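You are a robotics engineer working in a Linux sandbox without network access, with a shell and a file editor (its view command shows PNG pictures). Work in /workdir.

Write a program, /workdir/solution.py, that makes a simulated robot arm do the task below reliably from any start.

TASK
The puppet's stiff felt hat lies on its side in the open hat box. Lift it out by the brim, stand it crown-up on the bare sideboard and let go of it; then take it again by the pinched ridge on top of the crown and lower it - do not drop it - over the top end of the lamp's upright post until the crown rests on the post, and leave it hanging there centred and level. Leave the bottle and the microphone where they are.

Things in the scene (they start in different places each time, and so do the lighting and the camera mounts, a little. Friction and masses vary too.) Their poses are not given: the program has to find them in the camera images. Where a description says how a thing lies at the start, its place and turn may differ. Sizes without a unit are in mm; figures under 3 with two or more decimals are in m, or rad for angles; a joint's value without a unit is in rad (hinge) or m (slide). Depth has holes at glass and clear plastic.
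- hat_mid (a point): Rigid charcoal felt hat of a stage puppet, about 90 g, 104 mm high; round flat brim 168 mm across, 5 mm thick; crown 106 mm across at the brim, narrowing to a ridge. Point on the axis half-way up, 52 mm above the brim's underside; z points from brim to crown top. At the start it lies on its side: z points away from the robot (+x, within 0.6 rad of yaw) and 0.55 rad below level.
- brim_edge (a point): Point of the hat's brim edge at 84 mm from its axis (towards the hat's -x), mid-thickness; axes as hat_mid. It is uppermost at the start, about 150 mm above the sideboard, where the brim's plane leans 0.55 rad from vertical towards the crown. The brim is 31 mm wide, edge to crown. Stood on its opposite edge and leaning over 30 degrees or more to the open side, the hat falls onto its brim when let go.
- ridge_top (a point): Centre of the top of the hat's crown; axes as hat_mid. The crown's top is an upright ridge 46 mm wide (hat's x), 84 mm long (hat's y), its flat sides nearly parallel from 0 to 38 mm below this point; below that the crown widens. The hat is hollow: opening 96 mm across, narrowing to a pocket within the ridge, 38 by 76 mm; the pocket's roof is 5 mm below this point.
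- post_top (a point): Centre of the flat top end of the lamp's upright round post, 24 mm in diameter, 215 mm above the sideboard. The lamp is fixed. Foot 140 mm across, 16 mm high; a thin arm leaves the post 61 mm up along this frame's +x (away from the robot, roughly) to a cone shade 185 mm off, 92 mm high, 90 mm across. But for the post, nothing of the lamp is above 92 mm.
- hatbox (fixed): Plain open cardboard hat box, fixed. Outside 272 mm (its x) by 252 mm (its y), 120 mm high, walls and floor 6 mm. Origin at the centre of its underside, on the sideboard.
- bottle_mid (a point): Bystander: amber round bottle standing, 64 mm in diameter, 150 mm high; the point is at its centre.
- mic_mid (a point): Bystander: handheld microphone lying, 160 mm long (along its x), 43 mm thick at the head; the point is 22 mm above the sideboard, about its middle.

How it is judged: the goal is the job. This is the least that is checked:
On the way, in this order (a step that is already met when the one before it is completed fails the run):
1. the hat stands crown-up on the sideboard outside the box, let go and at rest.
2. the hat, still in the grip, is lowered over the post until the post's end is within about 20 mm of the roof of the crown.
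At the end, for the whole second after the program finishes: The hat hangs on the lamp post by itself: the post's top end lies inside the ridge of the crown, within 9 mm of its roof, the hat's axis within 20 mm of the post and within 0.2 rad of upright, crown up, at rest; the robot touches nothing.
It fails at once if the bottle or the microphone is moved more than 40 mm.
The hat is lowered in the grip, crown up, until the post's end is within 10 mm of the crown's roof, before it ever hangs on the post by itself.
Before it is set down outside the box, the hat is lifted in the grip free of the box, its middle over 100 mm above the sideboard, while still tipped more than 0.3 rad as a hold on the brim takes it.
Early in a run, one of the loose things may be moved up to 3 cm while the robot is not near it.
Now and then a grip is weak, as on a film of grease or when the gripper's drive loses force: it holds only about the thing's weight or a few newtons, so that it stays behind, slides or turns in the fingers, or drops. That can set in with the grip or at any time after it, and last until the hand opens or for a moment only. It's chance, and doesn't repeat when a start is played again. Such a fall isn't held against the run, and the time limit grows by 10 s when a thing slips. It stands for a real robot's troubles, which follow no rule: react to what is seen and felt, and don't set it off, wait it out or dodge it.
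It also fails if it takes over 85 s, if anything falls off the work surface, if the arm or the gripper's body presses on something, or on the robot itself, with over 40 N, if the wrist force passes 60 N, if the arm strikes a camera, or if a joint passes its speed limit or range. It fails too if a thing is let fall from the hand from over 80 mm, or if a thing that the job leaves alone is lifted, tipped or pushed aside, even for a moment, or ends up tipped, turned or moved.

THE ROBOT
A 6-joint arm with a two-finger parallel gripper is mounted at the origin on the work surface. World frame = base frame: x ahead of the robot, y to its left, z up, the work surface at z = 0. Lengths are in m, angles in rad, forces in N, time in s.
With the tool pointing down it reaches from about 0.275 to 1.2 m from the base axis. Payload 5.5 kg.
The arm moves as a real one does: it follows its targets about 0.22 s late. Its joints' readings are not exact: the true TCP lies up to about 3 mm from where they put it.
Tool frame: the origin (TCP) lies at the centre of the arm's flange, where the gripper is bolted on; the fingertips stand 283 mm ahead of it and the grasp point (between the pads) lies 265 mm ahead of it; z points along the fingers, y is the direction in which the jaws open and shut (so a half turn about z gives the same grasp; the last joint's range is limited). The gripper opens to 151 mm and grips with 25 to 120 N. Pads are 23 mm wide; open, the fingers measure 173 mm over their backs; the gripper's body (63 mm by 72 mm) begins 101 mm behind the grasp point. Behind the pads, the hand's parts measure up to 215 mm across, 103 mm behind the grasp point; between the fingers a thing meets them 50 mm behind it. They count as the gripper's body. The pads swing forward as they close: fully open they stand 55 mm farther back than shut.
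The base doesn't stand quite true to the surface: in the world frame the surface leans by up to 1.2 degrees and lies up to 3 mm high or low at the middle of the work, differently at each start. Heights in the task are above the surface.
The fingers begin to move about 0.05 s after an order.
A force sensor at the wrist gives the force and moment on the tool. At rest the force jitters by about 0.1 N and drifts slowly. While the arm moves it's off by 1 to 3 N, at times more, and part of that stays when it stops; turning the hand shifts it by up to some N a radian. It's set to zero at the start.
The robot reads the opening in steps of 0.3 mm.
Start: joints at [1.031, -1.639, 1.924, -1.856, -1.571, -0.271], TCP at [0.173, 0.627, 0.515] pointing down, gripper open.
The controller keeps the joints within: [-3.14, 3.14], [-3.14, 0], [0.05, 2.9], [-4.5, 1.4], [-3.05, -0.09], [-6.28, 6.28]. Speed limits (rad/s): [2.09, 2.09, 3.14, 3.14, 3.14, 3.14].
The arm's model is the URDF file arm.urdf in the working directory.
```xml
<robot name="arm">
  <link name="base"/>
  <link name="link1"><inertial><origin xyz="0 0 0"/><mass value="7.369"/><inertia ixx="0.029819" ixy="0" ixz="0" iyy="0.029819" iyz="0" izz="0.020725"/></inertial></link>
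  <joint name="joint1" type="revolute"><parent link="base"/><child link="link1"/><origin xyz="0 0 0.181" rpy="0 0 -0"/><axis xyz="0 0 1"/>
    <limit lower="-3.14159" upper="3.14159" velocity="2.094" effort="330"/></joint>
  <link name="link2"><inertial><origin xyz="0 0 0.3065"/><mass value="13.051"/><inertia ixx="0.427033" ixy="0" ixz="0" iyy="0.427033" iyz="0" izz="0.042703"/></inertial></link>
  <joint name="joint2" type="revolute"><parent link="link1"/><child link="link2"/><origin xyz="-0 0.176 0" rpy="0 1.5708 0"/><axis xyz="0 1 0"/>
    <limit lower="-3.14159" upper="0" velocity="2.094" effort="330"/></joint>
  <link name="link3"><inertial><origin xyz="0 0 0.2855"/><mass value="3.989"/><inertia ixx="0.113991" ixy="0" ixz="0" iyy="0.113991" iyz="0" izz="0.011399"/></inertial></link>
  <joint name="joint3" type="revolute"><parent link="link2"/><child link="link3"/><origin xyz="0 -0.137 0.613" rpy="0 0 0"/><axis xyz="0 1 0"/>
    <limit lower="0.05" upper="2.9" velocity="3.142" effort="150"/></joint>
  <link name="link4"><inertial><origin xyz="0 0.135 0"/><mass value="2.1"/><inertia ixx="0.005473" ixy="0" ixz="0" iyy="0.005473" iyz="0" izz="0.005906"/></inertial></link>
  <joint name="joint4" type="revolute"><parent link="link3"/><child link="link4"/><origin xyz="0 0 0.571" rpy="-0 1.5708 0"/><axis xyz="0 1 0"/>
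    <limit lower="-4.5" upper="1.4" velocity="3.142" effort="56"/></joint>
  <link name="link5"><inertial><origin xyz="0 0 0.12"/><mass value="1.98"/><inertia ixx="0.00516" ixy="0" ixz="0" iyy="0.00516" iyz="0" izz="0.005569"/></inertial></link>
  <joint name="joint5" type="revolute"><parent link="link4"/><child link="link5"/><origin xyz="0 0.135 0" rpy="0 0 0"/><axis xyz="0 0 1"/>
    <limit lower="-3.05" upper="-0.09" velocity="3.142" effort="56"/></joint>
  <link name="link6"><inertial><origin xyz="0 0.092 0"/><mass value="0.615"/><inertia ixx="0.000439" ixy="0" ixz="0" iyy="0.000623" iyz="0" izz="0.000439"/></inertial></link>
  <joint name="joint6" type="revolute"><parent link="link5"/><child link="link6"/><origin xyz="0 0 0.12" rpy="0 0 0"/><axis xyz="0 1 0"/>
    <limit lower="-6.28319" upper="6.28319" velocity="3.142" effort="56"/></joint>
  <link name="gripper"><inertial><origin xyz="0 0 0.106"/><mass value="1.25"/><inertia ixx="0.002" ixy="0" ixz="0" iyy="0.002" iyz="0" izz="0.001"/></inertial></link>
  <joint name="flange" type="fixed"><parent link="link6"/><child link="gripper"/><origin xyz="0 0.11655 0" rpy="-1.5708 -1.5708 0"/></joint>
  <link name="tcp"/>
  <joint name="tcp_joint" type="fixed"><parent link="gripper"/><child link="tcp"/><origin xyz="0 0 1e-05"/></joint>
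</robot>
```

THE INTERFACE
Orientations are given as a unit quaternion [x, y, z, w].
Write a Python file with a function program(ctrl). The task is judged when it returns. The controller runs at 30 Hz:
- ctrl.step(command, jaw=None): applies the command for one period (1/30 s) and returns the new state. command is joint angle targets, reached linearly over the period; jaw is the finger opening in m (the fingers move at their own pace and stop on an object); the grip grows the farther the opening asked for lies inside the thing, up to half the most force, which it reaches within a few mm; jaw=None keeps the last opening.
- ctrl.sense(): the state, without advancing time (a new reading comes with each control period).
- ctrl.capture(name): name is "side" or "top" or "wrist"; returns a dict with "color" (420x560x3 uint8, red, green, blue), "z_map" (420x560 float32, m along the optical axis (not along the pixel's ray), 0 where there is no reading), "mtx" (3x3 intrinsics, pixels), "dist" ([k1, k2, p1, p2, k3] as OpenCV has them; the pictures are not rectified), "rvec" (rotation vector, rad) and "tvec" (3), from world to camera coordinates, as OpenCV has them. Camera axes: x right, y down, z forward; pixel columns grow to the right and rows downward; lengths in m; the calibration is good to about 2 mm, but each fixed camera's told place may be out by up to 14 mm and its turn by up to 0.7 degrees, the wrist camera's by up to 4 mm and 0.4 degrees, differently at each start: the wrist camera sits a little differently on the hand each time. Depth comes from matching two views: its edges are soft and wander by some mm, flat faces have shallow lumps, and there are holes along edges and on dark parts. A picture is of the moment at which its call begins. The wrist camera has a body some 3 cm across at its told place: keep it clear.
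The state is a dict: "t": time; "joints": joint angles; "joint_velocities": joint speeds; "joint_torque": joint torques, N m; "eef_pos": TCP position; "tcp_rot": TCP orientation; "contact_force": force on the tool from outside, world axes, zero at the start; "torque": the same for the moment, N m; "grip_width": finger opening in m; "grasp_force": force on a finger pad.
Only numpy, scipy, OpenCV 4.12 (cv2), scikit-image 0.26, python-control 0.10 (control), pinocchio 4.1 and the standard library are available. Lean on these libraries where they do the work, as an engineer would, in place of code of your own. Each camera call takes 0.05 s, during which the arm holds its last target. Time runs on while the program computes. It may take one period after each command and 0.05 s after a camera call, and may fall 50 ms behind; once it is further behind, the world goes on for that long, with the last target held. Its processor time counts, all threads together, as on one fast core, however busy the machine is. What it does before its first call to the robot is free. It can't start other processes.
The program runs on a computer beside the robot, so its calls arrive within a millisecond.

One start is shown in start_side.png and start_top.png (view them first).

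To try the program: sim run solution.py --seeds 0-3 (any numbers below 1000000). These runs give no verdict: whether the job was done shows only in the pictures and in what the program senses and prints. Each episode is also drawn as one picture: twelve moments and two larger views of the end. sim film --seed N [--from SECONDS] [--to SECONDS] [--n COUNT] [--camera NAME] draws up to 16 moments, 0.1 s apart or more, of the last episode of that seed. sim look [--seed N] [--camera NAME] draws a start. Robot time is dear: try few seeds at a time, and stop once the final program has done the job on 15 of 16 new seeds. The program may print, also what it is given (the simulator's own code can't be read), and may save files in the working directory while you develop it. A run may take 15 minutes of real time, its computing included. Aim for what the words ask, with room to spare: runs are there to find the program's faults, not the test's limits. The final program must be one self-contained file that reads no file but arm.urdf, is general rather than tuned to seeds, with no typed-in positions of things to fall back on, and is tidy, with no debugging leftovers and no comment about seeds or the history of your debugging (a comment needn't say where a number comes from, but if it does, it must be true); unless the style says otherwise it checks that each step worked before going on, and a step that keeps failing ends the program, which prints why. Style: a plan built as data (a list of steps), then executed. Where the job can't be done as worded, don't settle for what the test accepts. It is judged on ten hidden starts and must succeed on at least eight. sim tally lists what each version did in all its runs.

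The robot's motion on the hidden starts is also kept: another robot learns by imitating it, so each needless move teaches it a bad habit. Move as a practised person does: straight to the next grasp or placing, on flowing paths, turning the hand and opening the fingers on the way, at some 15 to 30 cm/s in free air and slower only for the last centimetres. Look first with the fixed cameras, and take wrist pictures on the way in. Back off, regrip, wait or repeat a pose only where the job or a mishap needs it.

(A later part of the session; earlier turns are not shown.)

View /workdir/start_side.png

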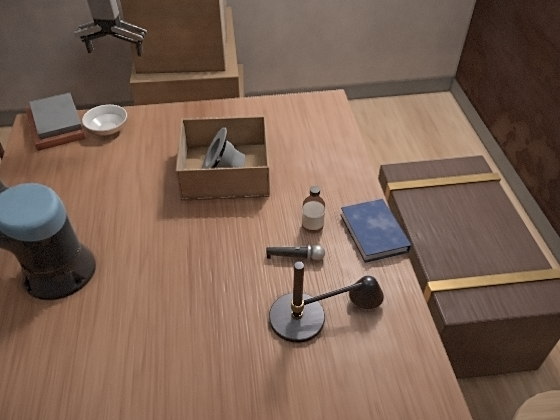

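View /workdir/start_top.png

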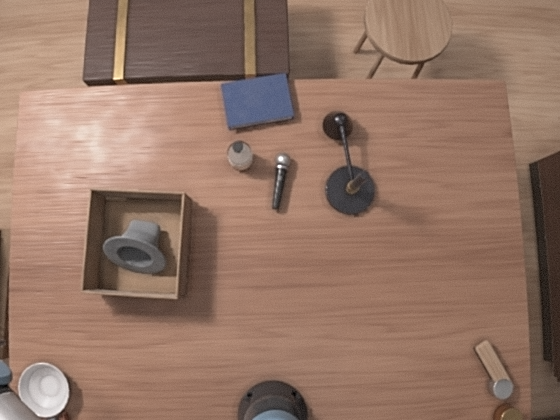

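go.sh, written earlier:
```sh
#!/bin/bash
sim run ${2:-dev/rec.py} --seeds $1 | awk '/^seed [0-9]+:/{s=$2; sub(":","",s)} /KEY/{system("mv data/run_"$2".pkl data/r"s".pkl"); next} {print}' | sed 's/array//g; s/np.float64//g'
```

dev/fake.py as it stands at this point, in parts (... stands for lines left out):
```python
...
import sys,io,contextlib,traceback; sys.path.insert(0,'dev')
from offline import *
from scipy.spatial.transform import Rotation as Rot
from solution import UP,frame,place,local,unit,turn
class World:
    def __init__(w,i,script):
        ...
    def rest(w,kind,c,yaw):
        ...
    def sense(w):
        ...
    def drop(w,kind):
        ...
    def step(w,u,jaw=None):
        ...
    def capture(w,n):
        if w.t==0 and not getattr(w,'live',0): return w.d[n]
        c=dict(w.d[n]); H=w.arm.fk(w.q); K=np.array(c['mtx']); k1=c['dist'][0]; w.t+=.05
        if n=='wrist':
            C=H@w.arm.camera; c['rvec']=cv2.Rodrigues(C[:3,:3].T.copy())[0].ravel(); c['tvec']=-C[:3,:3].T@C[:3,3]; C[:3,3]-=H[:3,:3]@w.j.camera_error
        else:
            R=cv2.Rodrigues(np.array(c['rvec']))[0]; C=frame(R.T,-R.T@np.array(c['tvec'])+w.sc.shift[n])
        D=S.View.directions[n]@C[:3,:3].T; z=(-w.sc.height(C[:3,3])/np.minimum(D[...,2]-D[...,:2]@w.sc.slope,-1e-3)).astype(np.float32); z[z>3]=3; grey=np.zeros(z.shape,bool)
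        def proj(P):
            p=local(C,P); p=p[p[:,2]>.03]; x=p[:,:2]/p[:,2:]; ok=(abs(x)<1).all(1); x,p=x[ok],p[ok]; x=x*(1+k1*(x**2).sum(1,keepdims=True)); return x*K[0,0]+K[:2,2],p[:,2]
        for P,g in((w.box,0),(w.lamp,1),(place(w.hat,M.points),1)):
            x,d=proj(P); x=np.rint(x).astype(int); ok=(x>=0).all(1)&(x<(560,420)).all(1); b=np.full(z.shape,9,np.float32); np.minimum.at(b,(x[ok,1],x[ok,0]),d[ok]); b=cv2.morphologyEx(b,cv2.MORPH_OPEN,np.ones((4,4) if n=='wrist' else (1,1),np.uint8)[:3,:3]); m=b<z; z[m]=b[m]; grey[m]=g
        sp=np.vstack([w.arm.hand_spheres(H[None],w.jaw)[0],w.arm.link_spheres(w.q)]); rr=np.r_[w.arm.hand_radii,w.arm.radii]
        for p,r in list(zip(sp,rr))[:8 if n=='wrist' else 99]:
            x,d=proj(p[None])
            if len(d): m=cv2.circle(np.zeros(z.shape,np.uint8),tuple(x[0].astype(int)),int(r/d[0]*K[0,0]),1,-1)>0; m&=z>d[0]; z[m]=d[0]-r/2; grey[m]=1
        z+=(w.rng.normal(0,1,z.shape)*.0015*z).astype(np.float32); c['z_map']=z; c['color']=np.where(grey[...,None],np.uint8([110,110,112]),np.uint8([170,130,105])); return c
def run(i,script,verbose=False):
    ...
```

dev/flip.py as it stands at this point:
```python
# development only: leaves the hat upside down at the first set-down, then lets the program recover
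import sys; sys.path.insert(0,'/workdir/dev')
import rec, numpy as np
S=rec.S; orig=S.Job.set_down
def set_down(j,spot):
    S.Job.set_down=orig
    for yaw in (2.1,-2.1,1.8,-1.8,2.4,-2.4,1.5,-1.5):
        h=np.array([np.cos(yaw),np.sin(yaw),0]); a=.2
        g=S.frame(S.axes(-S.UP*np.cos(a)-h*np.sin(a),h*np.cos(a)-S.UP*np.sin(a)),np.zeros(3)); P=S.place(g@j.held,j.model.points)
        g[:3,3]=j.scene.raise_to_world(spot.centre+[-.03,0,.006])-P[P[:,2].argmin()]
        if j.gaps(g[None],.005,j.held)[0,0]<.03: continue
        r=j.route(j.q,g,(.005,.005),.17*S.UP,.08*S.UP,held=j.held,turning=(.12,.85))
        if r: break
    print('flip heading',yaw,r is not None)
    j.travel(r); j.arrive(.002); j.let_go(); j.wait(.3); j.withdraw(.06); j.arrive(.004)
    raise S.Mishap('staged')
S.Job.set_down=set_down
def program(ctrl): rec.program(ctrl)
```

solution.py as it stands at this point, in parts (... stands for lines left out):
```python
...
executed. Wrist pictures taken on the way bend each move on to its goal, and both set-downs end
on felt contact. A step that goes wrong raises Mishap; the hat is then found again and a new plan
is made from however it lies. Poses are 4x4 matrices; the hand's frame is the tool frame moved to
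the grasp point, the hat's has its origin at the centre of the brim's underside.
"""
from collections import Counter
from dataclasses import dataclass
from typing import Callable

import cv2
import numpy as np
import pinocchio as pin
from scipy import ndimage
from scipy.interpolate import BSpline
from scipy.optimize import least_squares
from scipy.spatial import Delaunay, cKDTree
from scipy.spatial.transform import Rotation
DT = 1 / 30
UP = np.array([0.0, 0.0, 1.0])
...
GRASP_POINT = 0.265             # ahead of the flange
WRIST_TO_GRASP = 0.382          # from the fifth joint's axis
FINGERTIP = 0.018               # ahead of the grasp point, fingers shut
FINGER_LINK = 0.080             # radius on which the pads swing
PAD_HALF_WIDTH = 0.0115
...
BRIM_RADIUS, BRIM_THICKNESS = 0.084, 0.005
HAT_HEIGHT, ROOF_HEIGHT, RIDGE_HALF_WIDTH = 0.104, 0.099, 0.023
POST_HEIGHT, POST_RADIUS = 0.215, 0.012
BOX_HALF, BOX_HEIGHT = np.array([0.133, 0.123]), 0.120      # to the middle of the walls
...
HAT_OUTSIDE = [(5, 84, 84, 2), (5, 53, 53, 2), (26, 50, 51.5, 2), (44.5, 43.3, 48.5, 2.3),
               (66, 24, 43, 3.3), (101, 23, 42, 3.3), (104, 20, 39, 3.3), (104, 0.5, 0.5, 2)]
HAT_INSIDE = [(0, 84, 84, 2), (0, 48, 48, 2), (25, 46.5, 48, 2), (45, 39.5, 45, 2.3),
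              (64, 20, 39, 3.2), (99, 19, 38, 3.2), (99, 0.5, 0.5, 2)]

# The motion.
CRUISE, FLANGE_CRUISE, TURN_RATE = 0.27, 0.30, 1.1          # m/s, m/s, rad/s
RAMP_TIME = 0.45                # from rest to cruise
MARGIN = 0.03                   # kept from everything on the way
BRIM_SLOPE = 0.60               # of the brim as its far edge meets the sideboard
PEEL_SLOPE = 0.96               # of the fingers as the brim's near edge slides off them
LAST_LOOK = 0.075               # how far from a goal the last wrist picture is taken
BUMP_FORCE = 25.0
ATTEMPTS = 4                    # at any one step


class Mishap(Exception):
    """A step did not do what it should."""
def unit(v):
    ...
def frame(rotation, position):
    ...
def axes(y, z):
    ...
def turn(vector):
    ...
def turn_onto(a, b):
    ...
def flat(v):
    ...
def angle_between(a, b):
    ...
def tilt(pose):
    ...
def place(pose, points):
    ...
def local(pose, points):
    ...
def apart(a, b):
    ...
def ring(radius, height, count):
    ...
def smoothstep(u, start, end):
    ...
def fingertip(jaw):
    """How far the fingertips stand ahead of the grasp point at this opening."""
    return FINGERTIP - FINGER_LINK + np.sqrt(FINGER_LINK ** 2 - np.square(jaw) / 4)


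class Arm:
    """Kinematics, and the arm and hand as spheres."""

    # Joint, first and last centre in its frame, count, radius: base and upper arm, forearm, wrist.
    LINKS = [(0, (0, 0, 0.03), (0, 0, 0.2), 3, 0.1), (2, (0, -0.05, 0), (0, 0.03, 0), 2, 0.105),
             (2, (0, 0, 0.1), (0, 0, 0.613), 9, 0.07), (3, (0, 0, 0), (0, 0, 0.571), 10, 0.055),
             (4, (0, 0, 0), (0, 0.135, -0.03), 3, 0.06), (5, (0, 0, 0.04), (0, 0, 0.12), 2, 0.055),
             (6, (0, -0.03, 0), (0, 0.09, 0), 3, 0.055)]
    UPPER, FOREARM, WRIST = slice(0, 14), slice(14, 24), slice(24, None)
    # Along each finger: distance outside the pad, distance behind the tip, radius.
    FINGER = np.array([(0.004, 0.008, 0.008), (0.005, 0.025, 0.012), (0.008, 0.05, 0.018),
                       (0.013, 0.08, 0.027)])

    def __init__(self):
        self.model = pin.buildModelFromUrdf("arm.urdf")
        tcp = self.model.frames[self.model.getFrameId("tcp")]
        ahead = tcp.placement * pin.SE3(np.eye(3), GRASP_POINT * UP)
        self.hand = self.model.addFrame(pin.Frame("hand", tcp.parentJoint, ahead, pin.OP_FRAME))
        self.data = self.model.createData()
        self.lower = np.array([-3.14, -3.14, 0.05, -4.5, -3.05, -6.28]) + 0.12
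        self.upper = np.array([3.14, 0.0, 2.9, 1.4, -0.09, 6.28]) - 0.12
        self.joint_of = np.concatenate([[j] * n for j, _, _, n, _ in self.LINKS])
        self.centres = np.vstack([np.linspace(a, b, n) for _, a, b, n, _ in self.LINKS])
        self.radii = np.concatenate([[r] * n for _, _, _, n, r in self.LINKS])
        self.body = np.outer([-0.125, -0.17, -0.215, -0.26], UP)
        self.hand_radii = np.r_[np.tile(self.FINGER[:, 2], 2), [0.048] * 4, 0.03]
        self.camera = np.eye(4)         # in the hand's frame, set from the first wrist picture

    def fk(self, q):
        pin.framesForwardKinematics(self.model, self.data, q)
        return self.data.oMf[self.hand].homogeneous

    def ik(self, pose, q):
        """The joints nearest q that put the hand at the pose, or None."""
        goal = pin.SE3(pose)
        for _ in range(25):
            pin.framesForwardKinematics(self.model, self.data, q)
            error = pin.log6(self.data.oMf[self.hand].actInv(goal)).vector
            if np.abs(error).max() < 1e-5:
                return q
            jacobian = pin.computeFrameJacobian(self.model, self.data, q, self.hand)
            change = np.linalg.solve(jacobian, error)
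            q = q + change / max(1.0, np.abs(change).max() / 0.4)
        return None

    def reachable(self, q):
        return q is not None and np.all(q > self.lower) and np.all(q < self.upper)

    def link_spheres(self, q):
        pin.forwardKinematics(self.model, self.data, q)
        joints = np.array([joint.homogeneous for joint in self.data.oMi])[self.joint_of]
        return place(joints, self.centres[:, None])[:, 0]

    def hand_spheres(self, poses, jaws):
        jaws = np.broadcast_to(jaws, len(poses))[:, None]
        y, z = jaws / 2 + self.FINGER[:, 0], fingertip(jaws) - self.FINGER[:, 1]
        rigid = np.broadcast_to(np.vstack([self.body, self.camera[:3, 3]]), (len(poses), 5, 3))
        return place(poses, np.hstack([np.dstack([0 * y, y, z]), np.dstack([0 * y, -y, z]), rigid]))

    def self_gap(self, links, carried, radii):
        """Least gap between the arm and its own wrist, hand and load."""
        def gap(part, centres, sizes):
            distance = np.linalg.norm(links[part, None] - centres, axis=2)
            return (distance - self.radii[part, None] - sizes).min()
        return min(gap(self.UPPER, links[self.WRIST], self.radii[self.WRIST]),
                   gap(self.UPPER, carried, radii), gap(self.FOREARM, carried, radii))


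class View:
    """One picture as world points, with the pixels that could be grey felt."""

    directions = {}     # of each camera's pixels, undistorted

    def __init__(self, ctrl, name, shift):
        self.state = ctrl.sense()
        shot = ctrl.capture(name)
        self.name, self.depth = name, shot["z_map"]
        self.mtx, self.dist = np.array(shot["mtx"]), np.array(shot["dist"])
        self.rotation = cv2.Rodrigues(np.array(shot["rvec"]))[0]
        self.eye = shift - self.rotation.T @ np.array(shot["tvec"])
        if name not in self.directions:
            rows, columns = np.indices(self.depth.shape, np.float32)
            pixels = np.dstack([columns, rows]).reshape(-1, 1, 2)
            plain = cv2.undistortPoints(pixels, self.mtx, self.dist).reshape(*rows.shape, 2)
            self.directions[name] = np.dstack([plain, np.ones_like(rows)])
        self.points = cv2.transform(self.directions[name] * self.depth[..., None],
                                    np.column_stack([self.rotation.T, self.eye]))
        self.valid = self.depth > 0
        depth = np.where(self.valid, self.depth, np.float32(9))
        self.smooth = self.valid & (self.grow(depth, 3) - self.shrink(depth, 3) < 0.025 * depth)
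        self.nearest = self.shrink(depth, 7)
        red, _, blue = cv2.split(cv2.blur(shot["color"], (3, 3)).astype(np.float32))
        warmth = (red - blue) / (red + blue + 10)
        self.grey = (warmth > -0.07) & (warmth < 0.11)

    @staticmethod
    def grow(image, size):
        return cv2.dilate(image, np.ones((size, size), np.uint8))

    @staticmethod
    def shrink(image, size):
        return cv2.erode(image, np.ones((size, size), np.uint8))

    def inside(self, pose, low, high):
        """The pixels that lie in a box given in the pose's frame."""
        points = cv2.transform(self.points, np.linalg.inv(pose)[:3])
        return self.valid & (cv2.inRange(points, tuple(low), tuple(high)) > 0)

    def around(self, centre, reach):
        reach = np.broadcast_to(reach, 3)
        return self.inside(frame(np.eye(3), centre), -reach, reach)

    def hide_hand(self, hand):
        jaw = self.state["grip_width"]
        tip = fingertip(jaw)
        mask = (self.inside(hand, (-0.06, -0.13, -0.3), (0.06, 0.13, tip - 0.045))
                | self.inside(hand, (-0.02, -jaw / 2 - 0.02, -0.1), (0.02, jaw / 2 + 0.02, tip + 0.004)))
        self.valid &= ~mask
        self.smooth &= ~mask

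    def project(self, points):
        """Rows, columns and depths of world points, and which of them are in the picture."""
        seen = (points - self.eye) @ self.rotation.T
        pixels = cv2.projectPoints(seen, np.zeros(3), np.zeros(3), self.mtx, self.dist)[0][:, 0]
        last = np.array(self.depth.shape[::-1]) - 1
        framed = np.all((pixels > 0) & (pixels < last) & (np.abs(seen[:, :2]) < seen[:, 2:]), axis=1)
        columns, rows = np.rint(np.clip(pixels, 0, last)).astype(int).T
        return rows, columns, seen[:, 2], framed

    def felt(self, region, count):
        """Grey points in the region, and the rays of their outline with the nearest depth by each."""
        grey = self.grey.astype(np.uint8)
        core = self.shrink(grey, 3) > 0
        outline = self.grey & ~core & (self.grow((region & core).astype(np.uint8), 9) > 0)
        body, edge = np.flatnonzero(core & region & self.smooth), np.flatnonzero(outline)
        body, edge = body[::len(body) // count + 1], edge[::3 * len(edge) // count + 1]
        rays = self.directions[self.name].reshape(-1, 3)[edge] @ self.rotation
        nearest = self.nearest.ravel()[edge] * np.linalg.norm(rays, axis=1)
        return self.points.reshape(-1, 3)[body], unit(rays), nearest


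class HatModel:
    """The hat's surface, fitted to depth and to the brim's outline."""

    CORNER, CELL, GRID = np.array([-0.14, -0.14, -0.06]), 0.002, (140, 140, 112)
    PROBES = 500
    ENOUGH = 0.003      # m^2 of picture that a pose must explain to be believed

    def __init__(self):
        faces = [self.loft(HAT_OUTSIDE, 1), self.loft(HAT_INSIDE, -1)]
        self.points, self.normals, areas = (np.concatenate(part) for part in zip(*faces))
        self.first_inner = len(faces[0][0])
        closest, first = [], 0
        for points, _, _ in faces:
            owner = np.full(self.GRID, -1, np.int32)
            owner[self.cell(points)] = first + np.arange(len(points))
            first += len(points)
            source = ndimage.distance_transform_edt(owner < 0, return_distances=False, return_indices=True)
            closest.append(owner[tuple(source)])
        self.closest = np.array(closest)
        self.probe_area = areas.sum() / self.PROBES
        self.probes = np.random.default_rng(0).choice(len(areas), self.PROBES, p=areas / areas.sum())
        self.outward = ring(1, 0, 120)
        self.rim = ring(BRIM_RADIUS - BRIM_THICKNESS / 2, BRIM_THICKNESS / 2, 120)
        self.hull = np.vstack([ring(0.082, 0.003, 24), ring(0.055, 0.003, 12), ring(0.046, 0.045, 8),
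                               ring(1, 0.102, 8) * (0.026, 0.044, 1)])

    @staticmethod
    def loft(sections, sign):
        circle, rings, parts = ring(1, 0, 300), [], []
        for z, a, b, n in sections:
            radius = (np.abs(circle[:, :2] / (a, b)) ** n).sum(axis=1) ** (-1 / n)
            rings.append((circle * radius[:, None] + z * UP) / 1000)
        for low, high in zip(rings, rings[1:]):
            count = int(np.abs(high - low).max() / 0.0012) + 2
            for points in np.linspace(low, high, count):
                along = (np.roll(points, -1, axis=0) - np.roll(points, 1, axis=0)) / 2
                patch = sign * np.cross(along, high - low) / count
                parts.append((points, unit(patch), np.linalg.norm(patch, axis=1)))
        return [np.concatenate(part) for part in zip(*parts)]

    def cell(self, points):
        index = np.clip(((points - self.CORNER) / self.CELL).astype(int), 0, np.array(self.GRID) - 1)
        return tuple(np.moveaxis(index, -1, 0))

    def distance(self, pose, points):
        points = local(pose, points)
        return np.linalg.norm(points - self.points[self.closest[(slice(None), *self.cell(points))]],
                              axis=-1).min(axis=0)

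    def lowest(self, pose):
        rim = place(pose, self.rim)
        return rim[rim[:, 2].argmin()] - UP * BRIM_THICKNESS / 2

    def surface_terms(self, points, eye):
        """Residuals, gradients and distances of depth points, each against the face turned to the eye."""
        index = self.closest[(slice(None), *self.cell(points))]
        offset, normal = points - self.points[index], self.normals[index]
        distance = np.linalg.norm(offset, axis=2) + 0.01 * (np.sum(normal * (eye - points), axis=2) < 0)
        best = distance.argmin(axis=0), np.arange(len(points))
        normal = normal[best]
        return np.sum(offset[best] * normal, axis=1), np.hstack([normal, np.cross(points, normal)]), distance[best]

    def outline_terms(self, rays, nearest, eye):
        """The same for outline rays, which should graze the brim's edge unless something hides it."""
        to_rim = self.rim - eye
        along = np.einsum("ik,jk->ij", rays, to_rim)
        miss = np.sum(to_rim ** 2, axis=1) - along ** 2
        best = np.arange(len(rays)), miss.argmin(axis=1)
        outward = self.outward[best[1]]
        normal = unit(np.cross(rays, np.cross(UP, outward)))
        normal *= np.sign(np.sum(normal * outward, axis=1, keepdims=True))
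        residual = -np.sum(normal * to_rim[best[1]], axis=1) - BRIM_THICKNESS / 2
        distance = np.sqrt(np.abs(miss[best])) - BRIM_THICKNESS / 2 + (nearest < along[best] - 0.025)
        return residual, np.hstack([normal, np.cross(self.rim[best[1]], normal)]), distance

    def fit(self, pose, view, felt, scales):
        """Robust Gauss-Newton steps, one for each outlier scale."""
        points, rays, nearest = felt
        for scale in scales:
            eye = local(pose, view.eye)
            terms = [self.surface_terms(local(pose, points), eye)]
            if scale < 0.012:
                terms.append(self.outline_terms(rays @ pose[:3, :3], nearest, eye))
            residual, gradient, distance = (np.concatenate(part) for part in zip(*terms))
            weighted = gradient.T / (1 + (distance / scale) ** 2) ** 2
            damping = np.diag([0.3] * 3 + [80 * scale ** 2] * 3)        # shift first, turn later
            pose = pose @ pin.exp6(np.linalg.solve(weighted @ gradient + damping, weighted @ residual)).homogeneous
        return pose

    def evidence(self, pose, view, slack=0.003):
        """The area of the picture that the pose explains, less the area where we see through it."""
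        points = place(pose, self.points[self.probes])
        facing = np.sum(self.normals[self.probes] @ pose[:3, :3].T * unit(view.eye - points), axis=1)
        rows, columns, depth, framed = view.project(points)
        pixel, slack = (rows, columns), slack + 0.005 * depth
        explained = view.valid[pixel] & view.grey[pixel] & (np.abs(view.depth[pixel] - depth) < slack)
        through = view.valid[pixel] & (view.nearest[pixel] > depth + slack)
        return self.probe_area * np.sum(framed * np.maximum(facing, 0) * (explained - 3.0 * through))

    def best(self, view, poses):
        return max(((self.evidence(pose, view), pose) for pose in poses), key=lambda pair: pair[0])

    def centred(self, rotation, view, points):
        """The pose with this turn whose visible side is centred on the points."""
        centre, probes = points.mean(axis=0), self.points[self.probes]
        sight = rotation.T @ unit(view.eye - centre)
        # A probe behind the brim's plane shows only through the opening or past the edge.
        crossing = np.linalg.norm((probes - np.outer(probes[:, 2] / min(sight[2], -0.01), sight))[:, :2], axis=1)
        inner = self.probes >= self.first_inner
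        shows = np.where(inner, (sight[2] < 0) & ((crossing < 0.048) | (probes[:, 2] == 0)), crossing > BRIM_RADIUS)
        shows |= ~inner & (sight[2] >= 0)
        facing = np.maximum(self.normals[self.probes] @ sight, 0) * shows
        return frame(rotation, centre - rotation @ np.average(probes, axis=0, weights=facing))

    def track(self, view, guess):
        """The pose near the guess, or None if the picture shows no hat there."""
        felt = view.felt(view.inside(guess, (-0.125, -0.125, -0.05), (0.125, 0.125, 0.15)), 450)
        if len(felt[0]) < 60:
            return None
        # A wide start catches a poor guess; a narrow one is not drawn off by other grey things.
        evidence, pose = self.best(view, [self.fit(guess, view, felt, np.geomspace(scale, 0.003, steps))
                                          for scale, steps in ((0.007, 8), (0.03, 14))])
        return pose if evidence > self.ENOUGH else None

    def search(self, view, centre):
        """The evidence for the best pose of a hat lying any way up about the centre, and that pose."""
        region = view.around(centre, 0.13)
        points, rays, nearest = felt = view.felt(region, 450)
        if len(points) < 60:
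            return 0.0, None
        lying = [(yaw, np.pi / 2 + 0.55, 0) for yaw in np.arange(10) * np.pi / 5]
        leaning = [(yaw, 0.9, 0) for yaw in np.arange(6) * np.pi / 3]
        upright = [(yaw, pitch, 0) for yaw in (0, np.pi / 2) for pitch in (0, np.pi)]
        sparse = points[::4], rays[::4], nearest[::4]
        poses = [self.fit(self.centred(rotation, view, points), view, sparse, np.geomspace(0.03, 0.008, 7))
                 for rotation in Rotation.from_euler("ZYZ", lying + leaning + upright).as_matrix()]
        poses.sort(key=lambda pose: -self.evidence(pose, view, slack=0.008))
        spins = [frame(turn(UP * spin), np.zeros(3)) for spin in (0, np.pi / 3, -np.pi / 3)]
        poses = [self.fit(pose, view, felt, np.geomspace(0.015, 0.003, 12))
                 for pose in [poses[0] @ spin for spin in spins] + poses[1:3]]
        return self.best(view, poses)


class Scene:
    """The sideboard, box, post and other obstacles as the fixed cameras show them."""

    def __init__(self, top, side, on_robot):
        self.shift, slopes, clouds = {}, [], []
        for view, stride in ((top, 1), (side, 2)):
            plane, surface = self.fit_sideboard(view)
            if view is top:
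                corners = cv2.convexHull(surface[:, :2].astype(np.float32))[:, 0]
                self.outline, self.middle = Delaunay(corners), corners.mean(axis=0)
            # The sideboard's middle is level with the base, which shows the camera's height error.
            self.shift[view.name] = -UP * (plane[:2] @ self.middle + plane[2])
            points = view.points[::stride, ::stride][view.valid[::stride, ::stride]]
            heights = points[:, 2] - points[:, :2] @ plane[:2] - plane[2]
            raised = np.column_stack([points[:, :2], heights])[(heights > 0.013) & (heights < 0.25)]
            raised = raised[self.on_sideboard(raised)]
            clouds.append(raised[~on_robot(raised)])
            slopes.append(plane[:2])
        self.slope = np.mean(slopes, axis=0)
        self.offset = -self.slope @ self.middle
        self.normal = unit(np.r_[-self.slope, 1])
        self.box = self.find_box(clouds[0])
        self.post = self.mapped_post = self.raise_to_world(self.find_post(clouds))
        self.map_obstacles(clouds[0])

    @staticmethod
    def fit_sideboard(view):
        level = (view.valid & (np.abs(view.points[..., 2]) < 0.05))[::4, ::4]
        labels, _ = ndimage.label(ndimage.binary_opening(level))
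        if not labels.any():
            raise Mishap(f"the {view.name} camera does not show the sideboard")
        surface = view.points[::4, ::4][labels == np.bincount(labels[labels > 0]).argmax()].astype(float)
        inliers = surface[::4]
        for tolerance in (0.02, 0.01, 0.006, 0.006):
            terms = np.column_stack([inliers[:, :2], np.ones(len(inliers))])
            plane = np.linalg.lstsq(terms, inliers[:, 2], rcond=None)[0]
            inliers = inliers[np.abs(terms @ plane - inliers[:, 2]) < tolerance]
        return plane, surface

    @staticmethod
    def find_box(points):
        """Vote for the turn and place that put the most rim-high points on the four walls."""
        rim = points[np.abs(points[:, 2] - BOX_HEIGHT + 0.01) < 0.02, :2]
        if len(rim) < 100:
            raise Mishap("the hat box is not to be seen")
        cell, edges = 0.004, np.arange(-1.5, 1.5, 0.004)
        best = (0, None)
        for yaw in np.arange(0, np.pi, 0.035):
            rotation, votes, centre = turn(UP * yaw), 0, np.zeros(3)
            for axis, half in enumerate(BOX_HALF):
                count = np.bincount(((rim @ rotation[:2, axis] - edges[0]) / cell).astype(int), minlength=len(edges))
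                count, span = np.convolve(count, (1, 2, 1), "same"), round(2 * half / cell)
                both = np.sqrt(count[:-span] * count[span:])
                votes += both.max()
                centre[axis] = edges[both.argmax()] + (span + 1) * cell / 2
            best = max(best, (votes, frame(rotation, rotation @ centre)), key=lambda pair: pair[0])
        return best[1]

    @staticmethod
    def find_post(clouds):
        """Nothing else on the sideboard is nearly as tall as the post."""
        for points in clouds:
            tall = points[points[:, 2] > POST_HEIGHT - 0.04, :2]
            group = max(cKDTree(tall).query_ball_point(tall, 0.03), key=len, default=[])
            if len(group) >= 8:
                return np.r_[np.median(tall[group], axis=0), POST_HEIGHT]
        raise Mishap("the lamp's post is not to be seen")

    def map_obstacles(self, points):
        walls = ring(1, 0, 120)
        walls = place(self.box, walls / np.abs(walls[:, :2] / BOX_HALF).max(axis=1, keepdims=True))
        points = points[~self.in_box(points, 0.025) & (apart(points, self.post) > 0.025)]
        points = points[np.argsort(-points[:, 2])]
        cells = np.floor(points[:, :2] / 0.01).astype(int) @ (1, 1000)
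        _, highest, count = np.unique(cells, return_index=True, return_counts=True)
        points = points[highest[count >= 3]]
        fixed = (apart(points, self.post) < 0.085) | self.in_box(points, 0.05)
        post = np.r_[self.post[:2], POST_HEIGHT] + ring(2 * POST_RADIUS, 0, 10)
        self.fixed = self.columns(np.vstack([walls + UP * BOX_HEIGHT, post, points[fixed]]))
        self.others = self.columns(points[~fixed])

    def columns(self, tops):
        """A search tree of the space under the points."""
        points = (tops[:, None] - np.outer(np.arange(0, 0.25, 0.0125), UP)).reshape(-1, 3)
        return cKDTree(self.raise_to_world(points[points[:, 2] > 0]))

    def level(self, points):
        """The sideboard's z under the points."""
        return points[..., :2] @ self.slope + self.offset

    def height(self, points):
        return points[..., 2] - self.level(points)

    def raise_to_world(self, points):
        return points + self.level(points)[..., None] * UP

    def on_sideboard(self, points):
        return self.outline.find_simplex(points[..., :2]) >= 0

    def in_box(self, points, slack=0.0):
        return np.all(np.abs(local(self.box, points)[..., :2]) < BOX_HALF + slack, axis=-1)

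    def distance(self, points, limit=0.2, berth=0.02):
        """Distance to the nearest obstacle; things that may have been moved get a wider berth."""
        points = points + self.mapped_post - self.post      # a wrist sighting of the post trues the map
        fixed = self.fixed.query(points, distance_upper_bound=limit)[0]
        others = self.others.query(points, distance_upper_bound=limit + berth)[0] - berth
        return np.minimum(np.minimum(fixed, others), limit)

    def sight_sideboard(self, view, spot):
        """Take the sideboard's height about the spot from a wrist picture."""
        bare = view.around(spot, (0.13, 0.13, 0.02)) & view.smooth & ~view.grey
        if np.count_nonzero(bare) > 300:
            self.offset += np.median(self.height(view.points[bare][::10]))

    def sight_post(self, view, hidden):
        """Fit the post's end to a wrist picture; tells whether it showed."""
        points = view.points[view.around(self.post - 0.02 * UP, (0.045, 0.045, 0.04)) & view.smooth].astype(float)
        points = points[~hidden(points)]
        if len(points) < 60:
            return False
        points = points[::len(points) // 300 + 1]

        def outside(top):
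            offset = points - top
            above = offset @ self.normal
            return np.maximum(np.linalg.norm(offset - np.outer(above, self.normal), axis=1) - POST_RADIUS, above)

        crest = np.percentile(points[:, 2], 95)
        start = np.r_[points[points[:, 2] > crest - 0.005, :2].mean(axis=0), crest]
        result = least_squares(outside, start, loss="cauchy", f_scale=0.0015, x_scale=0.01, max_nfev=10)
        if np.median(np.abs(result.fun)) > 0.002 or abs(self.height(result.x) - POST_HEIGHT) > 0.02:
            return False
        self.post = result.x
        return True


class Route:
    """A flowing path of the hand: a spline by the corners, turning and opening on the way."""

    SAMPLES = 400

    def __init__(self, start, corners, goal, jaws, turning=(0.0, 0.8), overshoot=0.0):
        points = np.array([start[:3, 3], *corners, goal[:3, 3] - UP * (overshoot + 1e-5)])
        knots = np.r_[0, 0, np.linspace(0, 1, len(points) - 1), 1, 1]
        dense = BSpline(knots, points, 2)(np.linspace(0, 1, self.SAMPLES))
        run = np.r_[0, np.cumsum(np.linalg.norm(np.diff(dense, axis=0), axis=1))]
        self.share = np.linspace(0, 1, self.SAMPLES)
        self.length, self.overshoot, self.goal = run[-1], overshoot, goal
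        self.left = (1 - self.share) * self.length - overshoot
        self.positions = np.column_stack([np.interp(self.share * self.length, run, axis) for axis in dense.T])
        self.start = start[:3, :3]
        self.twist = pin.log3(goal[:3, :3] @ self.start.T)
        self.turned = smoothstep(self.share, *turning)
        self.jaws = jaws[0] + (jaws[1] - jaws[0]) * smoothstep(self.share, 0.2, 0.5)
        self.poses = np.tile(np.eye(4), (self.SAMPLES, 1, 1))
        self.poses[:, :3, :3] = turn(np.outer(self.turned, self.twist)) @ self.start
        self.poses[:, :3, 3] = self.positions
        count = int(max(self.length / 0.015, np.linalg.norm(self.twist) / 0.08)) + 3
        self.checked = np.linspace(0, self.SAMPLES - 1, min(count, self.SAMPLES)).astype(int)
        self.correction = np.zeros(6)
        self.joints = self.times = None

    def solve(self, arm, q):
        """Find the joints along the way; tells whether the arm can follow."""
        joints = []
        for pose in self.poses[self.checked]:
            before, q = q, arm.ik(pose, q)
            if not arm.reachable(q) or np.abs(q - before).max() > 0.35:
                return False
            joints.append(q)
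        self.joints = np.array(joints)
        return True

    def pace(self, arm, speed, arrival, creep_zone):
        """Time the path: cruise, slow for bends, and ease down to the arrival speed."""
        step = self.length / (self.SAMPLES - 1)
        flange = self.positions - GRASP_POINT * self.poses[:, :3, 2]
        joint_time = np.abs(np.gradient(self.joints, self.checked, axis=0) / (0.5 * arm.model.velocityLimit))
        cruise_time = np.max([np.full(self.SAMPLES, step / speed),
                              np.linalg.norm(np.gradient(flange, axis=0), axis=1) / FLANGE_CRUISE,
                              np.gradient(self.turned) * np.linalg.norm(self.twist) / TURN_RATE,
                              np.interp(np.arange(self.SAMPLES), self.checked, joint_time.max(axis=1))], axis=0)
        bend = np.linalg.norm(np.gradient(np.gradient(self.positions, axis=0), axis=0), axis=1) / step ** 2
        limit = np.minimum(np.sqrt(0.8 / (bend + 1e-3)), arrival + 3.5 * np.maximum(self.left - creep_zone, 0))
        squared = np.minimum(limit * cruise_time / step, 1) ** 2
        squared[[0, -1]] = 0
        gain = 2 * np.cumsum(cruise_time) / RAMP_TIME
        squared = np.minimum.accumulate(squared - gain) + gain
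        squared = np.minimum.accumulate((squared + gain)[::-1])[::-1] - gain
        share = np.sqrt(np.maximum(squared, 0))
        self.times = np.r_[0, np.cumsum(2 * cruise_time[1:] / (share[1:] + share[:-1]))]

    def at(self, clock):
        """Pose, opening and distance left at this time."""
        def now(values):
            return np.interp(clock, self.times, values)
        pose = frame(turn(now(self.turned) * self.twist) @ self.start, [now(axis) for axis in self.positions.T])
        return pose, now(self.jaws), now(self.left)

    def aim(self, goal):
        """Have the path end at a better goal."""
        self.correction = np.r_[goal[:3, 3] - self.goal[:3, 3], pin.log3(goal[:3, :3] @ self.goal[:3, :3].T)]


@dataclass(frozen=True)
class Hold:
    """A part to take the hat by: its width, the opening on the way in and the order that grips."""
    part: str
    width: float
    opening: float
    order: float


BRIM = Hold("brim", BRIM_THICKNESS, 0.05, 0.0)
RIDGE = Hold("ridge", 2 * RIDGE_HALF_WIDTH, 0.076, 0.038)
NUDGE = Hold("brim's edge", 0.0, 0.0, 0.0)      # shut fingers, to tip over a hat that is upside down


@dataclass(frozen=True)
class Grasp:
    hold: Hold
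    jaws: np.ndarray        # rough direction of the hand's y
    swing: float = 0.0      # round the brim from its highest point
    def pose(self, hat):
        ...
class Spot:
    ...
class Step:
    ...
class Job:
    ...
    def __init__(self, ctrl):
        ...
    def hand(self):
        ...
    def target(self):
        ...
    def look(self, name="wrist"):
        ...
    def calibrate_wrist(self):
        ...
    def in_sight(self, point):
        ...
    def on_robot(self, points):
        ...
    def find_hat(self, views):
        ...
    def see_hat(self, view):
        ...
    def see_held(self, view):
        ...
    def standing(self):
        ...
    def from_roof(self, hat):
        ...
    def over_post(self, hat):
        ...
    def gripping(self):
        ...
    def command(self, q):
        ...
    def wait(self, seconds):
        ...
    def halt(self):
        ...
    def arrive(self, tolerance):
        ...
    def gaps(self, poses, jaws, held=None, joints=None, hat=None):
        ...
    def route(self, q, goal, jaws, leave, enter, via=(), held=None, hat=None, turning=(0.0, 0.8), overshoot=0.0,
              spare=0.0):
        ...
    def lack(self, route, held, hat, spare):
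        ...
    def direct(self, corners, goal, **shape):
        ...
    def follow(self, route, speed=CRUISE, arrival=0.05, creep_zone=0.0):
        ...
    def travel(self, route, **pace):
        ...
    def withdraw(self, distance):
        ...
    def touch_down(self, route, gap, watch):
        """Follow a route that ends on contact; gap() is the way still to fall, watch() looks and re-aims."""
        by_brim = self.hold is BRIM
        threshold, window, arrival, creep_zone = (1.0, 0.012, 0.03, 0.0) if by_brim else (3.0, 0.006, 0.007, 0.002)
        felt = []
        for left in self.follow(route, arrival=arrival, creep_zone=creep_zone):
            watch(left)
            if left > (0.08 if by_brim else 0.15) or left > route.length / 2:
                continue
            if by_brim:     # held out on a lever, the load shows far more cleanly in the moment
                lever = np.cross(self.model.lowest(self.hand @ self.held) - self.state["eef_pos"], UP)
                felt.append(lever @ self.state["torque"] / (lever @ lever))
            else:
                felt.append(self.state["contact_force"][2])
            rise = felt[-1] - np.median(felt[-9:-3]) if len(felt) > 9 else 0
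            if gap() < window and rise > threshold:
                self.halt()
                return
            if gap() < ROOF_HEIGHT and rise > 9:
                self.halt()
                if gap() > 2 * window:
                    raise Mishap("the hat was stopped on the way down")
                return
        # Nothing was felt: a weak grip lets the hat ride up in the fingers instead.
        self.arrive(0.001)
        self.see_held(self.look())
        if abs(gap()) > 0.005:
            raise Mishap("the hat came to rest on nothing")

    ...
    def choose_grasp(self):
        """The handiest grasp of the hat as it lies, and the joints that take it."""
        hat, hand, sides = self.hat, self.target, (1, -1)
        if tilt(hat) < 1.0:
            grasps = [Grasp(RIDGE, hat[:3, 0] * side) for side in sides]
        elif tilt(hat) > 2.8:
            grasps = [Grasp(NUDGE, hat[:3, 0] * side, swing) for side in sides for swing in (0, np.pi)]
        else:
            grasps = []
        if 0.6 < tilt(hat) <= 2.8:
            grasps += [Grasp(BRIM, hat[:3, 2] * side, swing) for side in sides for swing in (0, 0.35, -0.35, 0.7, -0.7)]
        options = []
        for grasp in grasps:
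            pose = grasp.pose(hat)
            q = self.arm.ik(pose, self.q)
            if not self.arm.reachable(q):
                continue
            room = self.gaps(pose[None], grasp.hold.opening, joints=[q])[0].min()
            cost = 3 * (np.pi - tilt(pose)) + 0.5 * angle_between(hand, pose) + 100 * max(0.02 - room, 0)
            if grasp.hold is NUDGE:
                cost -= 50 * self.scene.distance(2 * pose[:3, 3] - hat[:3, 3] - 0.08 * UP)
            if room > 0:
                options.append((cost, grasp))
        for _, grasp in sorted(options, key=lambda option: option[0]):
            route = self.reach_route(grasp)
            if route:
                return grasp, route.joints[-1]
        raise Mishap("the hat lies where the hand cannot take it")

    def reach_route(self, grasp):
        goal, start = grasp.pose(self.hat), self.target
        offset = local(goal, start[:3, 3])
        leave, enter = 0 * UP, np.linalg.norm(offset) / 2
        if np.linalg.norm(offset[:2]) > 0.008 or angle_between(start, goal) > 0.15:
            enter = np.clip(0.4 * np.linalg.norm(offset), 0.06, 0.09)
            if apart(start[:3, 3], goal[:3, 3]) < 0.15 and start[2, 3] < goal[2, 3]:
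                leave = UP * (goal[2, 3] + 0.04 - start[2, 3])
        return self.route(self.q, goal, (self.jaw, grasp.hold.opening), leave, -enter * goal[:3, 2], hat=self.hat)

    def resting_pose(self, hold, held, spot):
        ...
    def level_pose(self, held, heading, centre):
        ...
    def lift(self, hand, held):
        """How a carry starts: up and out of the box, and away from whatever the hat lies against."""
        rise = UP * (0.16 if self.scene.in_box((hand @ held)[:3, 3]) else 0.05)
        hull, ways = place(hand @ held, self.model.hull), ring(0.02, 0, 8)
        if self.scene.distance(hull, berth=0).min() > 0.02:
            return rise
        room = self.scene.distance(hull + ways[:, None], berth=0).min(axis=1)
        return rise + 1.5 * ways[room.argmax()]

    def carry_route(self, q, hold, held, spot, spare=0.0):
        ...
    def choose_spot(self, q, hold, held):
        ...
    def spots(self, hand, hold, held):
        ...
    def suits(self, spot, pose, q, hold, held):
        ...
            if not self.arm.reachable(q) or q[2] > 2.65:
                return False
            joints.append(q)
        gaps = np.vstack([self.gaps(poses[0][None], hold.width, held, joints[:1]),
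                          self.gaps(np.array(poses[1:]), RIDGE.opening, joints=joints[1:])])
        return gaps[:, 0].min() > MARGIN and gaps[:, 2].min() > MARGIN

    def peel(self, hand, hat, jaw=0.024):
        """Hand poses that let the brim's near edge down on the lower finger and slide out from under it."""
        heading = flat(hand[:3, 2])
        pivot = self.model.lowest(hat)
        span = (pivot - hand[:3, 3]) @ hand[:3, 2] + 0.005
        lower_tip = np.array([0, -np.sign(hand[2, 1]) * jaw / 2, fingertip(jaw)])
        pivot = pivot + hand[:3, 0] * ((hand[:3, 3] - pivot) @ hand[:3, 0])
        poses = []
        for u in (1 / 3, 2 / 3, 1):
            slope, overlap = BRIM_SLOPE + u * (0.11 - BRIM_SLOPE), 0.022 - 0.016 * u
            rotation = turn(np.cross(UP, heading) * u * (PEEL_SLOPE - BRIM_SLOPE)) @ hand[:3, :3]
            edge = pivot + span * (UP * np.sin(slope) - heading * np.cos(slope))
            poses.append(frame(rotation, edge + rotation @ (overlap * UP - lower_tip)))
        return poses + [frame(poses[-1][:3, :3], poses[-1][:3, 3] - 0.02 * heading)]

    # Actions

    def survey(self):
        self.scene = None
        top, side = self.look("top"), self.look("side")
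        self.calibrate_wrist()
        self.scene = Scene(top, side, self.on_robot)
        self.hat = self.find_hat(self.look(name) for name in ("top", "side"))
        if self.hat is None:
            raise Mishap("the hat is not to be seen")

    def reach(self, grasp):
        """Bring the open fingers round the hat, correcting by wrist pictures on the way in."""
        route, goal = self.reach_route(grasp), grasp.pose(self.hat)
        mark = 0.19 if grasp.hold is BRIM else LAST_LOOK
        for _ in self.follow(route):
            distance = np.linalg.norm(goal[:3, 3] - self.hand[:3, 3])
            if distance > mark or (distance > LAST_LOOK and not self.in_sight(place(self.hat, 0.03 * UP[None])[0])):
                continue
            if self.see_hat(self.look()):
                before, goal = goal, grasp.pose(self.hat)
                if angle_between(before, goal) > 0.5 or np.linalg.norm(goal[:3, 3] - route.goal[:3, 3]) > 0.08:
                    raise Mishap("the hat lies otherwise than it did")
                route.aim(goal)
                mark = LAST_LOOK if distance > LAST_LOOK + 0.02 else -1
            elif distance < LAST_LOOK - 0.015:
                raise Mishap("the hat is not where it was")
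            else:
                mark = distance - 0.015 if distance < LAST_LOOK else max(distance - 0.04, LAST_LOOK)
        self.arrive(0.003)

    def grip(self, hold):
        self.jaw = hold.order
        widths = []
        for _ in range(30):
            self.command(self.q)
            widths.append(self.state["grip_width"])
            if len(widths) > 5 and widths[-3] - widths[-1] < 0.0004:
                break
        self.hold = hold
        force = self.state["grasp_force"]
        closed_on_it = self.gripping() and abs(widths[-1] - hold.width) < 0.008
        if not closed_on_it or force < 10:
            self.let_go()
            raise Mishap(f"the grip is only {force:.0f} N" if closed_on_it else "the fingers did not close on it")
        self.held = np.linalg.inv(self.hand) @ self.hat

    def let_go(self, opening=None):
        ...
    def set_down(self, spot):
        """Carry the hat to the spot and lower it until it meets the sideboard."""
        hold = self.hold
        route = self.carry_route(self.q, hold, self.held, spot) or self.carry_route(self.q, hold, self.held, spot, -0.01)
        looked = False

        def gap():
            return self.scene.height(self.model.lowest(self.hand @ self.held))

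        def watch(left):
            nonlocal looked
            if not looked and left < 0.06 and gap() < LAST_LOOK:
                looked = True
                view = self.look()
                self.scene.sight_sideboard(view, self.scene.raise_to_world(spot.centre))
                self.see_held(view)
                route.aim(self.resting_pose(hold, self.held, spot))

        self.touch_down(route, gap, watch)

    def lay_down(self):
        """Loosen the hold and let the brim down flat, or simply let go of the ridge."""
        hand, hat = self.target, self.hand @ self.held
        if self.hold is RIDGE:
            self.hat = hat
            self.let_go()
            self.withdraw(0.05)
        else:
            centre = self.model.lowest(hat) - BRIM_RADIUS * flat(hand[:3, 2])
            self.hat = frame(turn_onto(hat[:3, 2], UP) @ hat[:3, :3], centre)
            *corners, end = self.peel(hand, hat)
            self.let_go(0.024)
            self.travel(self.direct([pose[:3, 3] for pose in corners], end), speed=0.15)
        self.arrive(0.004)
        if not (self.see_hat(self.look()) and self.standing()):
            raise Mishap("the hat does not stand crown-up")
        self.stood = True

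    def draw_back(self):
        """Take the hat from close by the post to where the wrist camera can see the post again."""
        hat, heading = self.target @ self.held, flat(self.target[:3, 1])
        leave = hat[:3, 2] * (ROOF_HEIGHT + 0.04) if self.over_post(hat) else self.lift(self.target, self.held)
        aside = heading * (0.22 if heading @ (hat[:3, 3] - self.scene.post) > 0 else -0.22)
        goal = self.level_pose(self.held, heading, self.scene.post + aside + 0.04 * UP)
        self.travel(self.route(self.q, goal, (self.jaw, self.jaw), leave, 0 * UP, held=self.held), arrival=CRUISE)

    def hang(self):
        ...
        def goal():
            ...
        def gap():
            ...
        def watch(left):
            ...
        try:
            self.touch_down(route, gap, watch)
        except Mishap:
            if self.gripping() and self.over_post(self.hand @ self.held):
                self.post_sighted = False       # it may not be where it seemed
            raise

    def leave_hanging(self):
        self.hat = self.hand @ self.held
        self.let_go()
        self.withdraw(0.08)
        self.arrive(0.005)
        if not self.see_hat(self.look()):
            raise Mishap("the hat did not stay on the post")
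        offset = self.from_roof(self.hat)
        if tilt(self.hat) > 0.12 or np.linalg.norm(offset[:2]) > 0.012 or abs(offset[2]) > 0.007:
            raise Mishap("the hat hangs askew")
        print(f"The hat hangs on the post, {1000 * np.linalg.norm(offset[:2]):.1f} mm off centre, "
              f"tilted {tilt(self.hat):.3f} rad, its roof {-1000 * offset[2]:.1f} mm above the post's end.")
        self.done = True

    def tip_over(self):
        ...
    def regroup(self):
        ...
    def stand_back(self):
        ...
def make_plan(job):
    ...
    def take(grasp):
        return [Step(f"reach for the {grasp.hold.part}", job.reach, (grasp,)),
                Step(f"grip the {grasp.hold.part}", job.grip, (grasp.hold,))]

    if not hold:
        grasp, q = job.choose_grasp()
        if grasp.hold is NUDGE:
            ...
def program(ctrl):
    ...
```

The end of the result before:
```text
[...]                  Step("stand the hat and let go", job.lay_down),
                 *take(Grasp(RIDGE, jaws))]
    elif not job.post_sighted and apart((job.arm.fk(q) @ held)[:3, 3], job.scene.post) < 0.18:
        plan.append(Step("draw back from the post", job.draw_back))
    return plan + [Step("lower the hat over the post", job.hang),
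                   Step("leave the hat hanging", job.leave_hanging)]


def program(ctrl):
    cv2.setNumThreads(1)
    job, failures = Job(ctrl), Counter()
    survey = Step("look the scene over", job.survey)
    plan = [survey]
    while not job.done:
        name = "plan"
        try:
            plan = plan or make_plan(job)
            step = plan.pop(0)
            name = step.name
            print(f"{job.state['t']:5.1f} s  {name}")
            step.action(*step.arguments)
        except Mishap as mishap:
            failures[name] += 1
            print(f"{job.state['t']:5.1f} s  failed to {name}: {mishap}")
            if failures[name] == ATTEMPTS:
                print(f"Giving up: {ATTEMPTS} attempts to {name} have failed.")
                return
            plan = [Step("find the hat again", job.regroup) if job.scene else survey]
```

```bash
cd /workdir; export OMP_NUM_THREADS=1; python3 - <<'E'
s=open('solution.py').read()
def rep(a,b):
    global s
    assert s.count(a)==1,(s.count(a),a); s=s.replace(a,b)
def between(a,b,new):
    global s
    i=s.index(a); k=s.index(b,i); s=s[:i]+new+s[k:]
rep('''        for _ in self.follow(route):
            distance = np.linalg.norm(goal[:3, 3] - self.hand[:3, 3])
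''','''        for left in self.follow(route):
            distance = max(left, np.linalg.norm(goal[:3, 3] - self.hand[:3, 3]))
''')
rep('''        """How a carry starts: up and out of the box, and away from whatever the hat lies against."""
        rise = UP * (0.16 if self.scene.in_box((hand @ held)[:3, 3]) else 0.05)
        hull, ways = place(hand @ held, self.model.hull), ring(0.02, 0, 8)
''','''        """How a carry starts: off the post or out of the box, and away from whatever the hat lies against."""
        hat = hand @ held
        if self.over_post(hat):
            return hat[:3, 2] * (ROOF_HEIGHT + 0.04)
        rise = UP * (0.16 if self.scene.in_box(hat[:3, 3]) else 0.05)
        hull, ways = place(hat, self.model.hull), ring(0.02, 0, 8)
''')
rep("leave = hat[:3, 2] * (ROOF_HEIGHT + 0.04) if self.over_post(hat) else self.lift(self.target, self.held)","leave = self.lift(self.target, self.held)")
rep('''        route = self.carry_route(self.q, hold, self.held, spot) or self.carry_route(self.q, hold, self.held, spot, -0.01)
''','''        route = (self.carry_route(self.q, hold, self.held, spot)
                 or self.carry_route(self.q, hold, self.held, spot, spare=-0.01))
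''')
rep("        if abs(gap()) > 0.005:\n","        if not -0.8 * window < gap() < 0.004:\n")
rep('''class View:
    """One picture as world points, with the pixels that could be grey felt."""

    directions = {}     # of each camera's pixels, undistorted

''','''@cache
def pixel_directions(shape, mtx, dist):
    """The undistorted direction (x, y, 1) of each of a camera's pixels."""
    rows, columns = np.indices(shape, np.float32)
    pixels = np.dstack([columns, rows]).reshape(-1, 1, 2)
    plain = cv2.undistortPoints(pixels, np.reshape(mtx, (3, 3)), np.array(dist))
    return np.dstack([plain.reshape(*shape, 2), np.ones_like(rows)])


class View:
    """One picture as world points, with the pixels that could be grey felt."""

''')
between("        if name not in self.directions:","        self.points = cv2.transform",'''        self.directions = pixel_directions(self.depth.shape, tuple(self.mtx.flat), tuple(self.dist))
''')
rep("self.directions[name] * self.depth","self.directions * self.depth"); rep("self.directions[self.name].reshape","self.directions.reshape")
rep("from typing import Callable","from functools import cache\nfrom typing import Callable")
rep("    swing: float = 0.0      # round the brim from its highest point","    swing: float = 0.0      # round the brim: from its highest point, or for a nudge 0 or pi from the hand's y")
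rep("def peel(self, hand, hat, jaw=0.024):","def peel(self, hand, hat):")
rep("-np.sign(hand[2, 1]) * jaw / 2, fingertip(jaw)]","-np.sign(hand[2, 1]) * PEEL_OPENING / 2, fingertip(PEEL_OPENING)]")
rep("self.let_go(0.024)","self.let_go(PEEL_OPENING)")
rep("LAST_LOOK = 0.075 ","PEEL_OPENING = 0.024\nLAST_LOOK = 0.075 ")
rep("def reach_route(self, grasp):\n",'''def reach_route(self, grasp):
        """Straight in if the hand is lined up; else an arc that ends along the fingers."""
''')
rep("    def grip(self, hold):\n",'''    def grip(self, hold):
        """Close the fingers, and check that they hold the part firmly."""
''')
rep("    def leave_hanging(self):\n",'''    def leave_hanging(self):
        """Let go, rise clear, and see that the hat hangs centred and level."""
''')
rep("    def survey(self):\n",'''    def survey(self):
        """Find everything with the fixed cameras."""
''')
rep("            if grasp.hold is NUDGE:\n                cost -=","            if grasp.hold is NUDGE:     # towards the side with room to fall to\n                cost -=")
rep("        threshold, window, arrival, creep_zone =","        # The brim bends the grip and can meet the sideboard briskly; the ridge hold is stiff and must creep.\n        threshold, window, arrival, creep_zone =")
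rep("The brim bends the grip and can meet the sideboard briskly;","The brim hold yields and can meet the sideboard briskly;")
open('solution.py','w').write(s)
E
sed -i 's/S.View.directions\[n\]/S.pixel_directions((420,560),tuple(K.flat),tuple(np.array(c["dist"])))/' dev/fake.py
sed -i 's/j.let_go(); j.wait(.3); j.withdraw(.06)/j.let_go(.07); j.wait(.3); e=j.target.copy(); e[:3,3]-=.012*S.UP+.03*h; j.travel(j.direct([(e[:3,3]+j.target[:3,3])\/2],e),speed=.05); j.wait(.5); j.withdraw(.08)/' dev/flip.py
time (for k in 0 1 2 3; do timeout 900 python3 dev/fake.py $((k*30)) $((k*30+30)) > dev/f$k.txt 2>&1 & done; wait); cat dev/f?.txt | wc -l; cat dev/f?.txt | grep -v -E "OK .*\[\] $" | cut -c1-330
dev/go.sh 3 dev/flip.py 2>&1 | grep -v -E "printed|see_held|sight_post| grip |look the" | cut -c1-170
```

```text
120
seed 3: ran (34.85 s, 0.2 s of it while the program computed)
  peaks (forces smoothed over 0.04 s; joint_speed as a share of its limit): {'wrist_N': 13.84, 'joint_speed': 0.46}
           find_hat (([ 439.2, -406.6,   80. ]), ([ 0.812, -0.268, -0.518]))
      0.1 s  reach for the brim
           see_hat ('4.22', True, ([ 438.3, -397.4,   78. ]), ([ 0.814, -0.268, -0.515]), 'h', (77.5))
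           see_hat ('4.80', True, ([ 438.9, -398.1,   78.1]), ([ 0.815, -0.269, -0.513]), 'h', (77.5))
      6.2 s  carry the hat to the bare sideboard
    flip heading -2.1 True
     13.5 s  failed to carry the hat to the bare sideboard: staged
     13.5 s  find the hat again
           find_hat (([411.3, -52.8, 102.8]), ([ 0.   , -0.001, -1.   ]))
           see_hat ('13.77', True, ([411.6, -39.2, 100.3]), ([ 0.026, -0.004, -1.   ]), 'h', (101.7))
           find_hat (([411. , -52.8, 102. ]), ([ 0.004, -0.008, -1.   ]))
           see_hat ('13.87', True, ([411.8, -39.3, 100.3]), ([ 0.021, -0.002, -1.   ]), 'h', (101.6))
     13.9 s  reach for the brim's edge
           see_hat ('15.12', True, ([411.7, -41. , 102.2]), ([ 0.021,  0.003, -1.   ]), 'h', (103.6))
     16.4 s  tip the hat on to its side
           find_hat (([467.6,  50.6,  74.8]), ([-0.429, -0.731, -0.53 ]))
           see_hat ('19.08', True, ([467.5,  50.6,  74.8]), ([-0.427, -0.732, -0.531]), 'h', (75.4))
           find_hat (([467.6,  50.7,  74.7]), ([-0.427, -0.733, -0.53 ]))
           see_hat ('19.33', True, ([467.6,  50.5,  74.8]), ([-0.43, -0.73, -0.53]), 'h', (75.4))
     19.3 s  reach for the brim
           see_hat ('19.42', True, ([467.6,  50.7,  74.9]), ([-0.429, -0.73 , -0.531]), 'h', (75.4))
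           see_hat ('20.17', True, ([467.1,  49.6,  74.7]), ([-0.428, -0.73 , -0.533]), 'h', (75.3))
     21.6 s  carry the hat to the bare sideboard
           touch_down ('24.60', 'gap', (-3.0), ([-0.07 ,  0.245,  0.229]))
     24.6 s  stand the hat and let go
           see_hat ('25.93', True, ([456.7,  48.4,  -0.4]), ([-0.024, -0.012,  1.   ]), 'h', (-0.9))
     25.9 s  reach for the ridge
           see_hat ('27.25', True, ([455.4,  46.2,   0.6]), ([-0.024, -0.006,  1.   ]), 'h', (0.1))
     28.6 s  lower the hat over the post
           touch_down ('32.43', 'gap', (0.3), ([-2.094, -0.558,  5.414]))
     32.4 s  leave the hat hanging
           see_hat ('33.50', True, ([451.6, 367.7, 118.7]), ([-0.021, -0.004,  1.   ]), 'h', (119.5))
    The hat hangs on the post, 0.1 mm off centre, tilted 0.021 rad, its roof 0.4 mm above the post's end.
seed 3 drawn, picture: /workdir/pics/film_44_3.png
1 run

real	0m53.592s
user	3m24.877s
sys	0m0.957s
```

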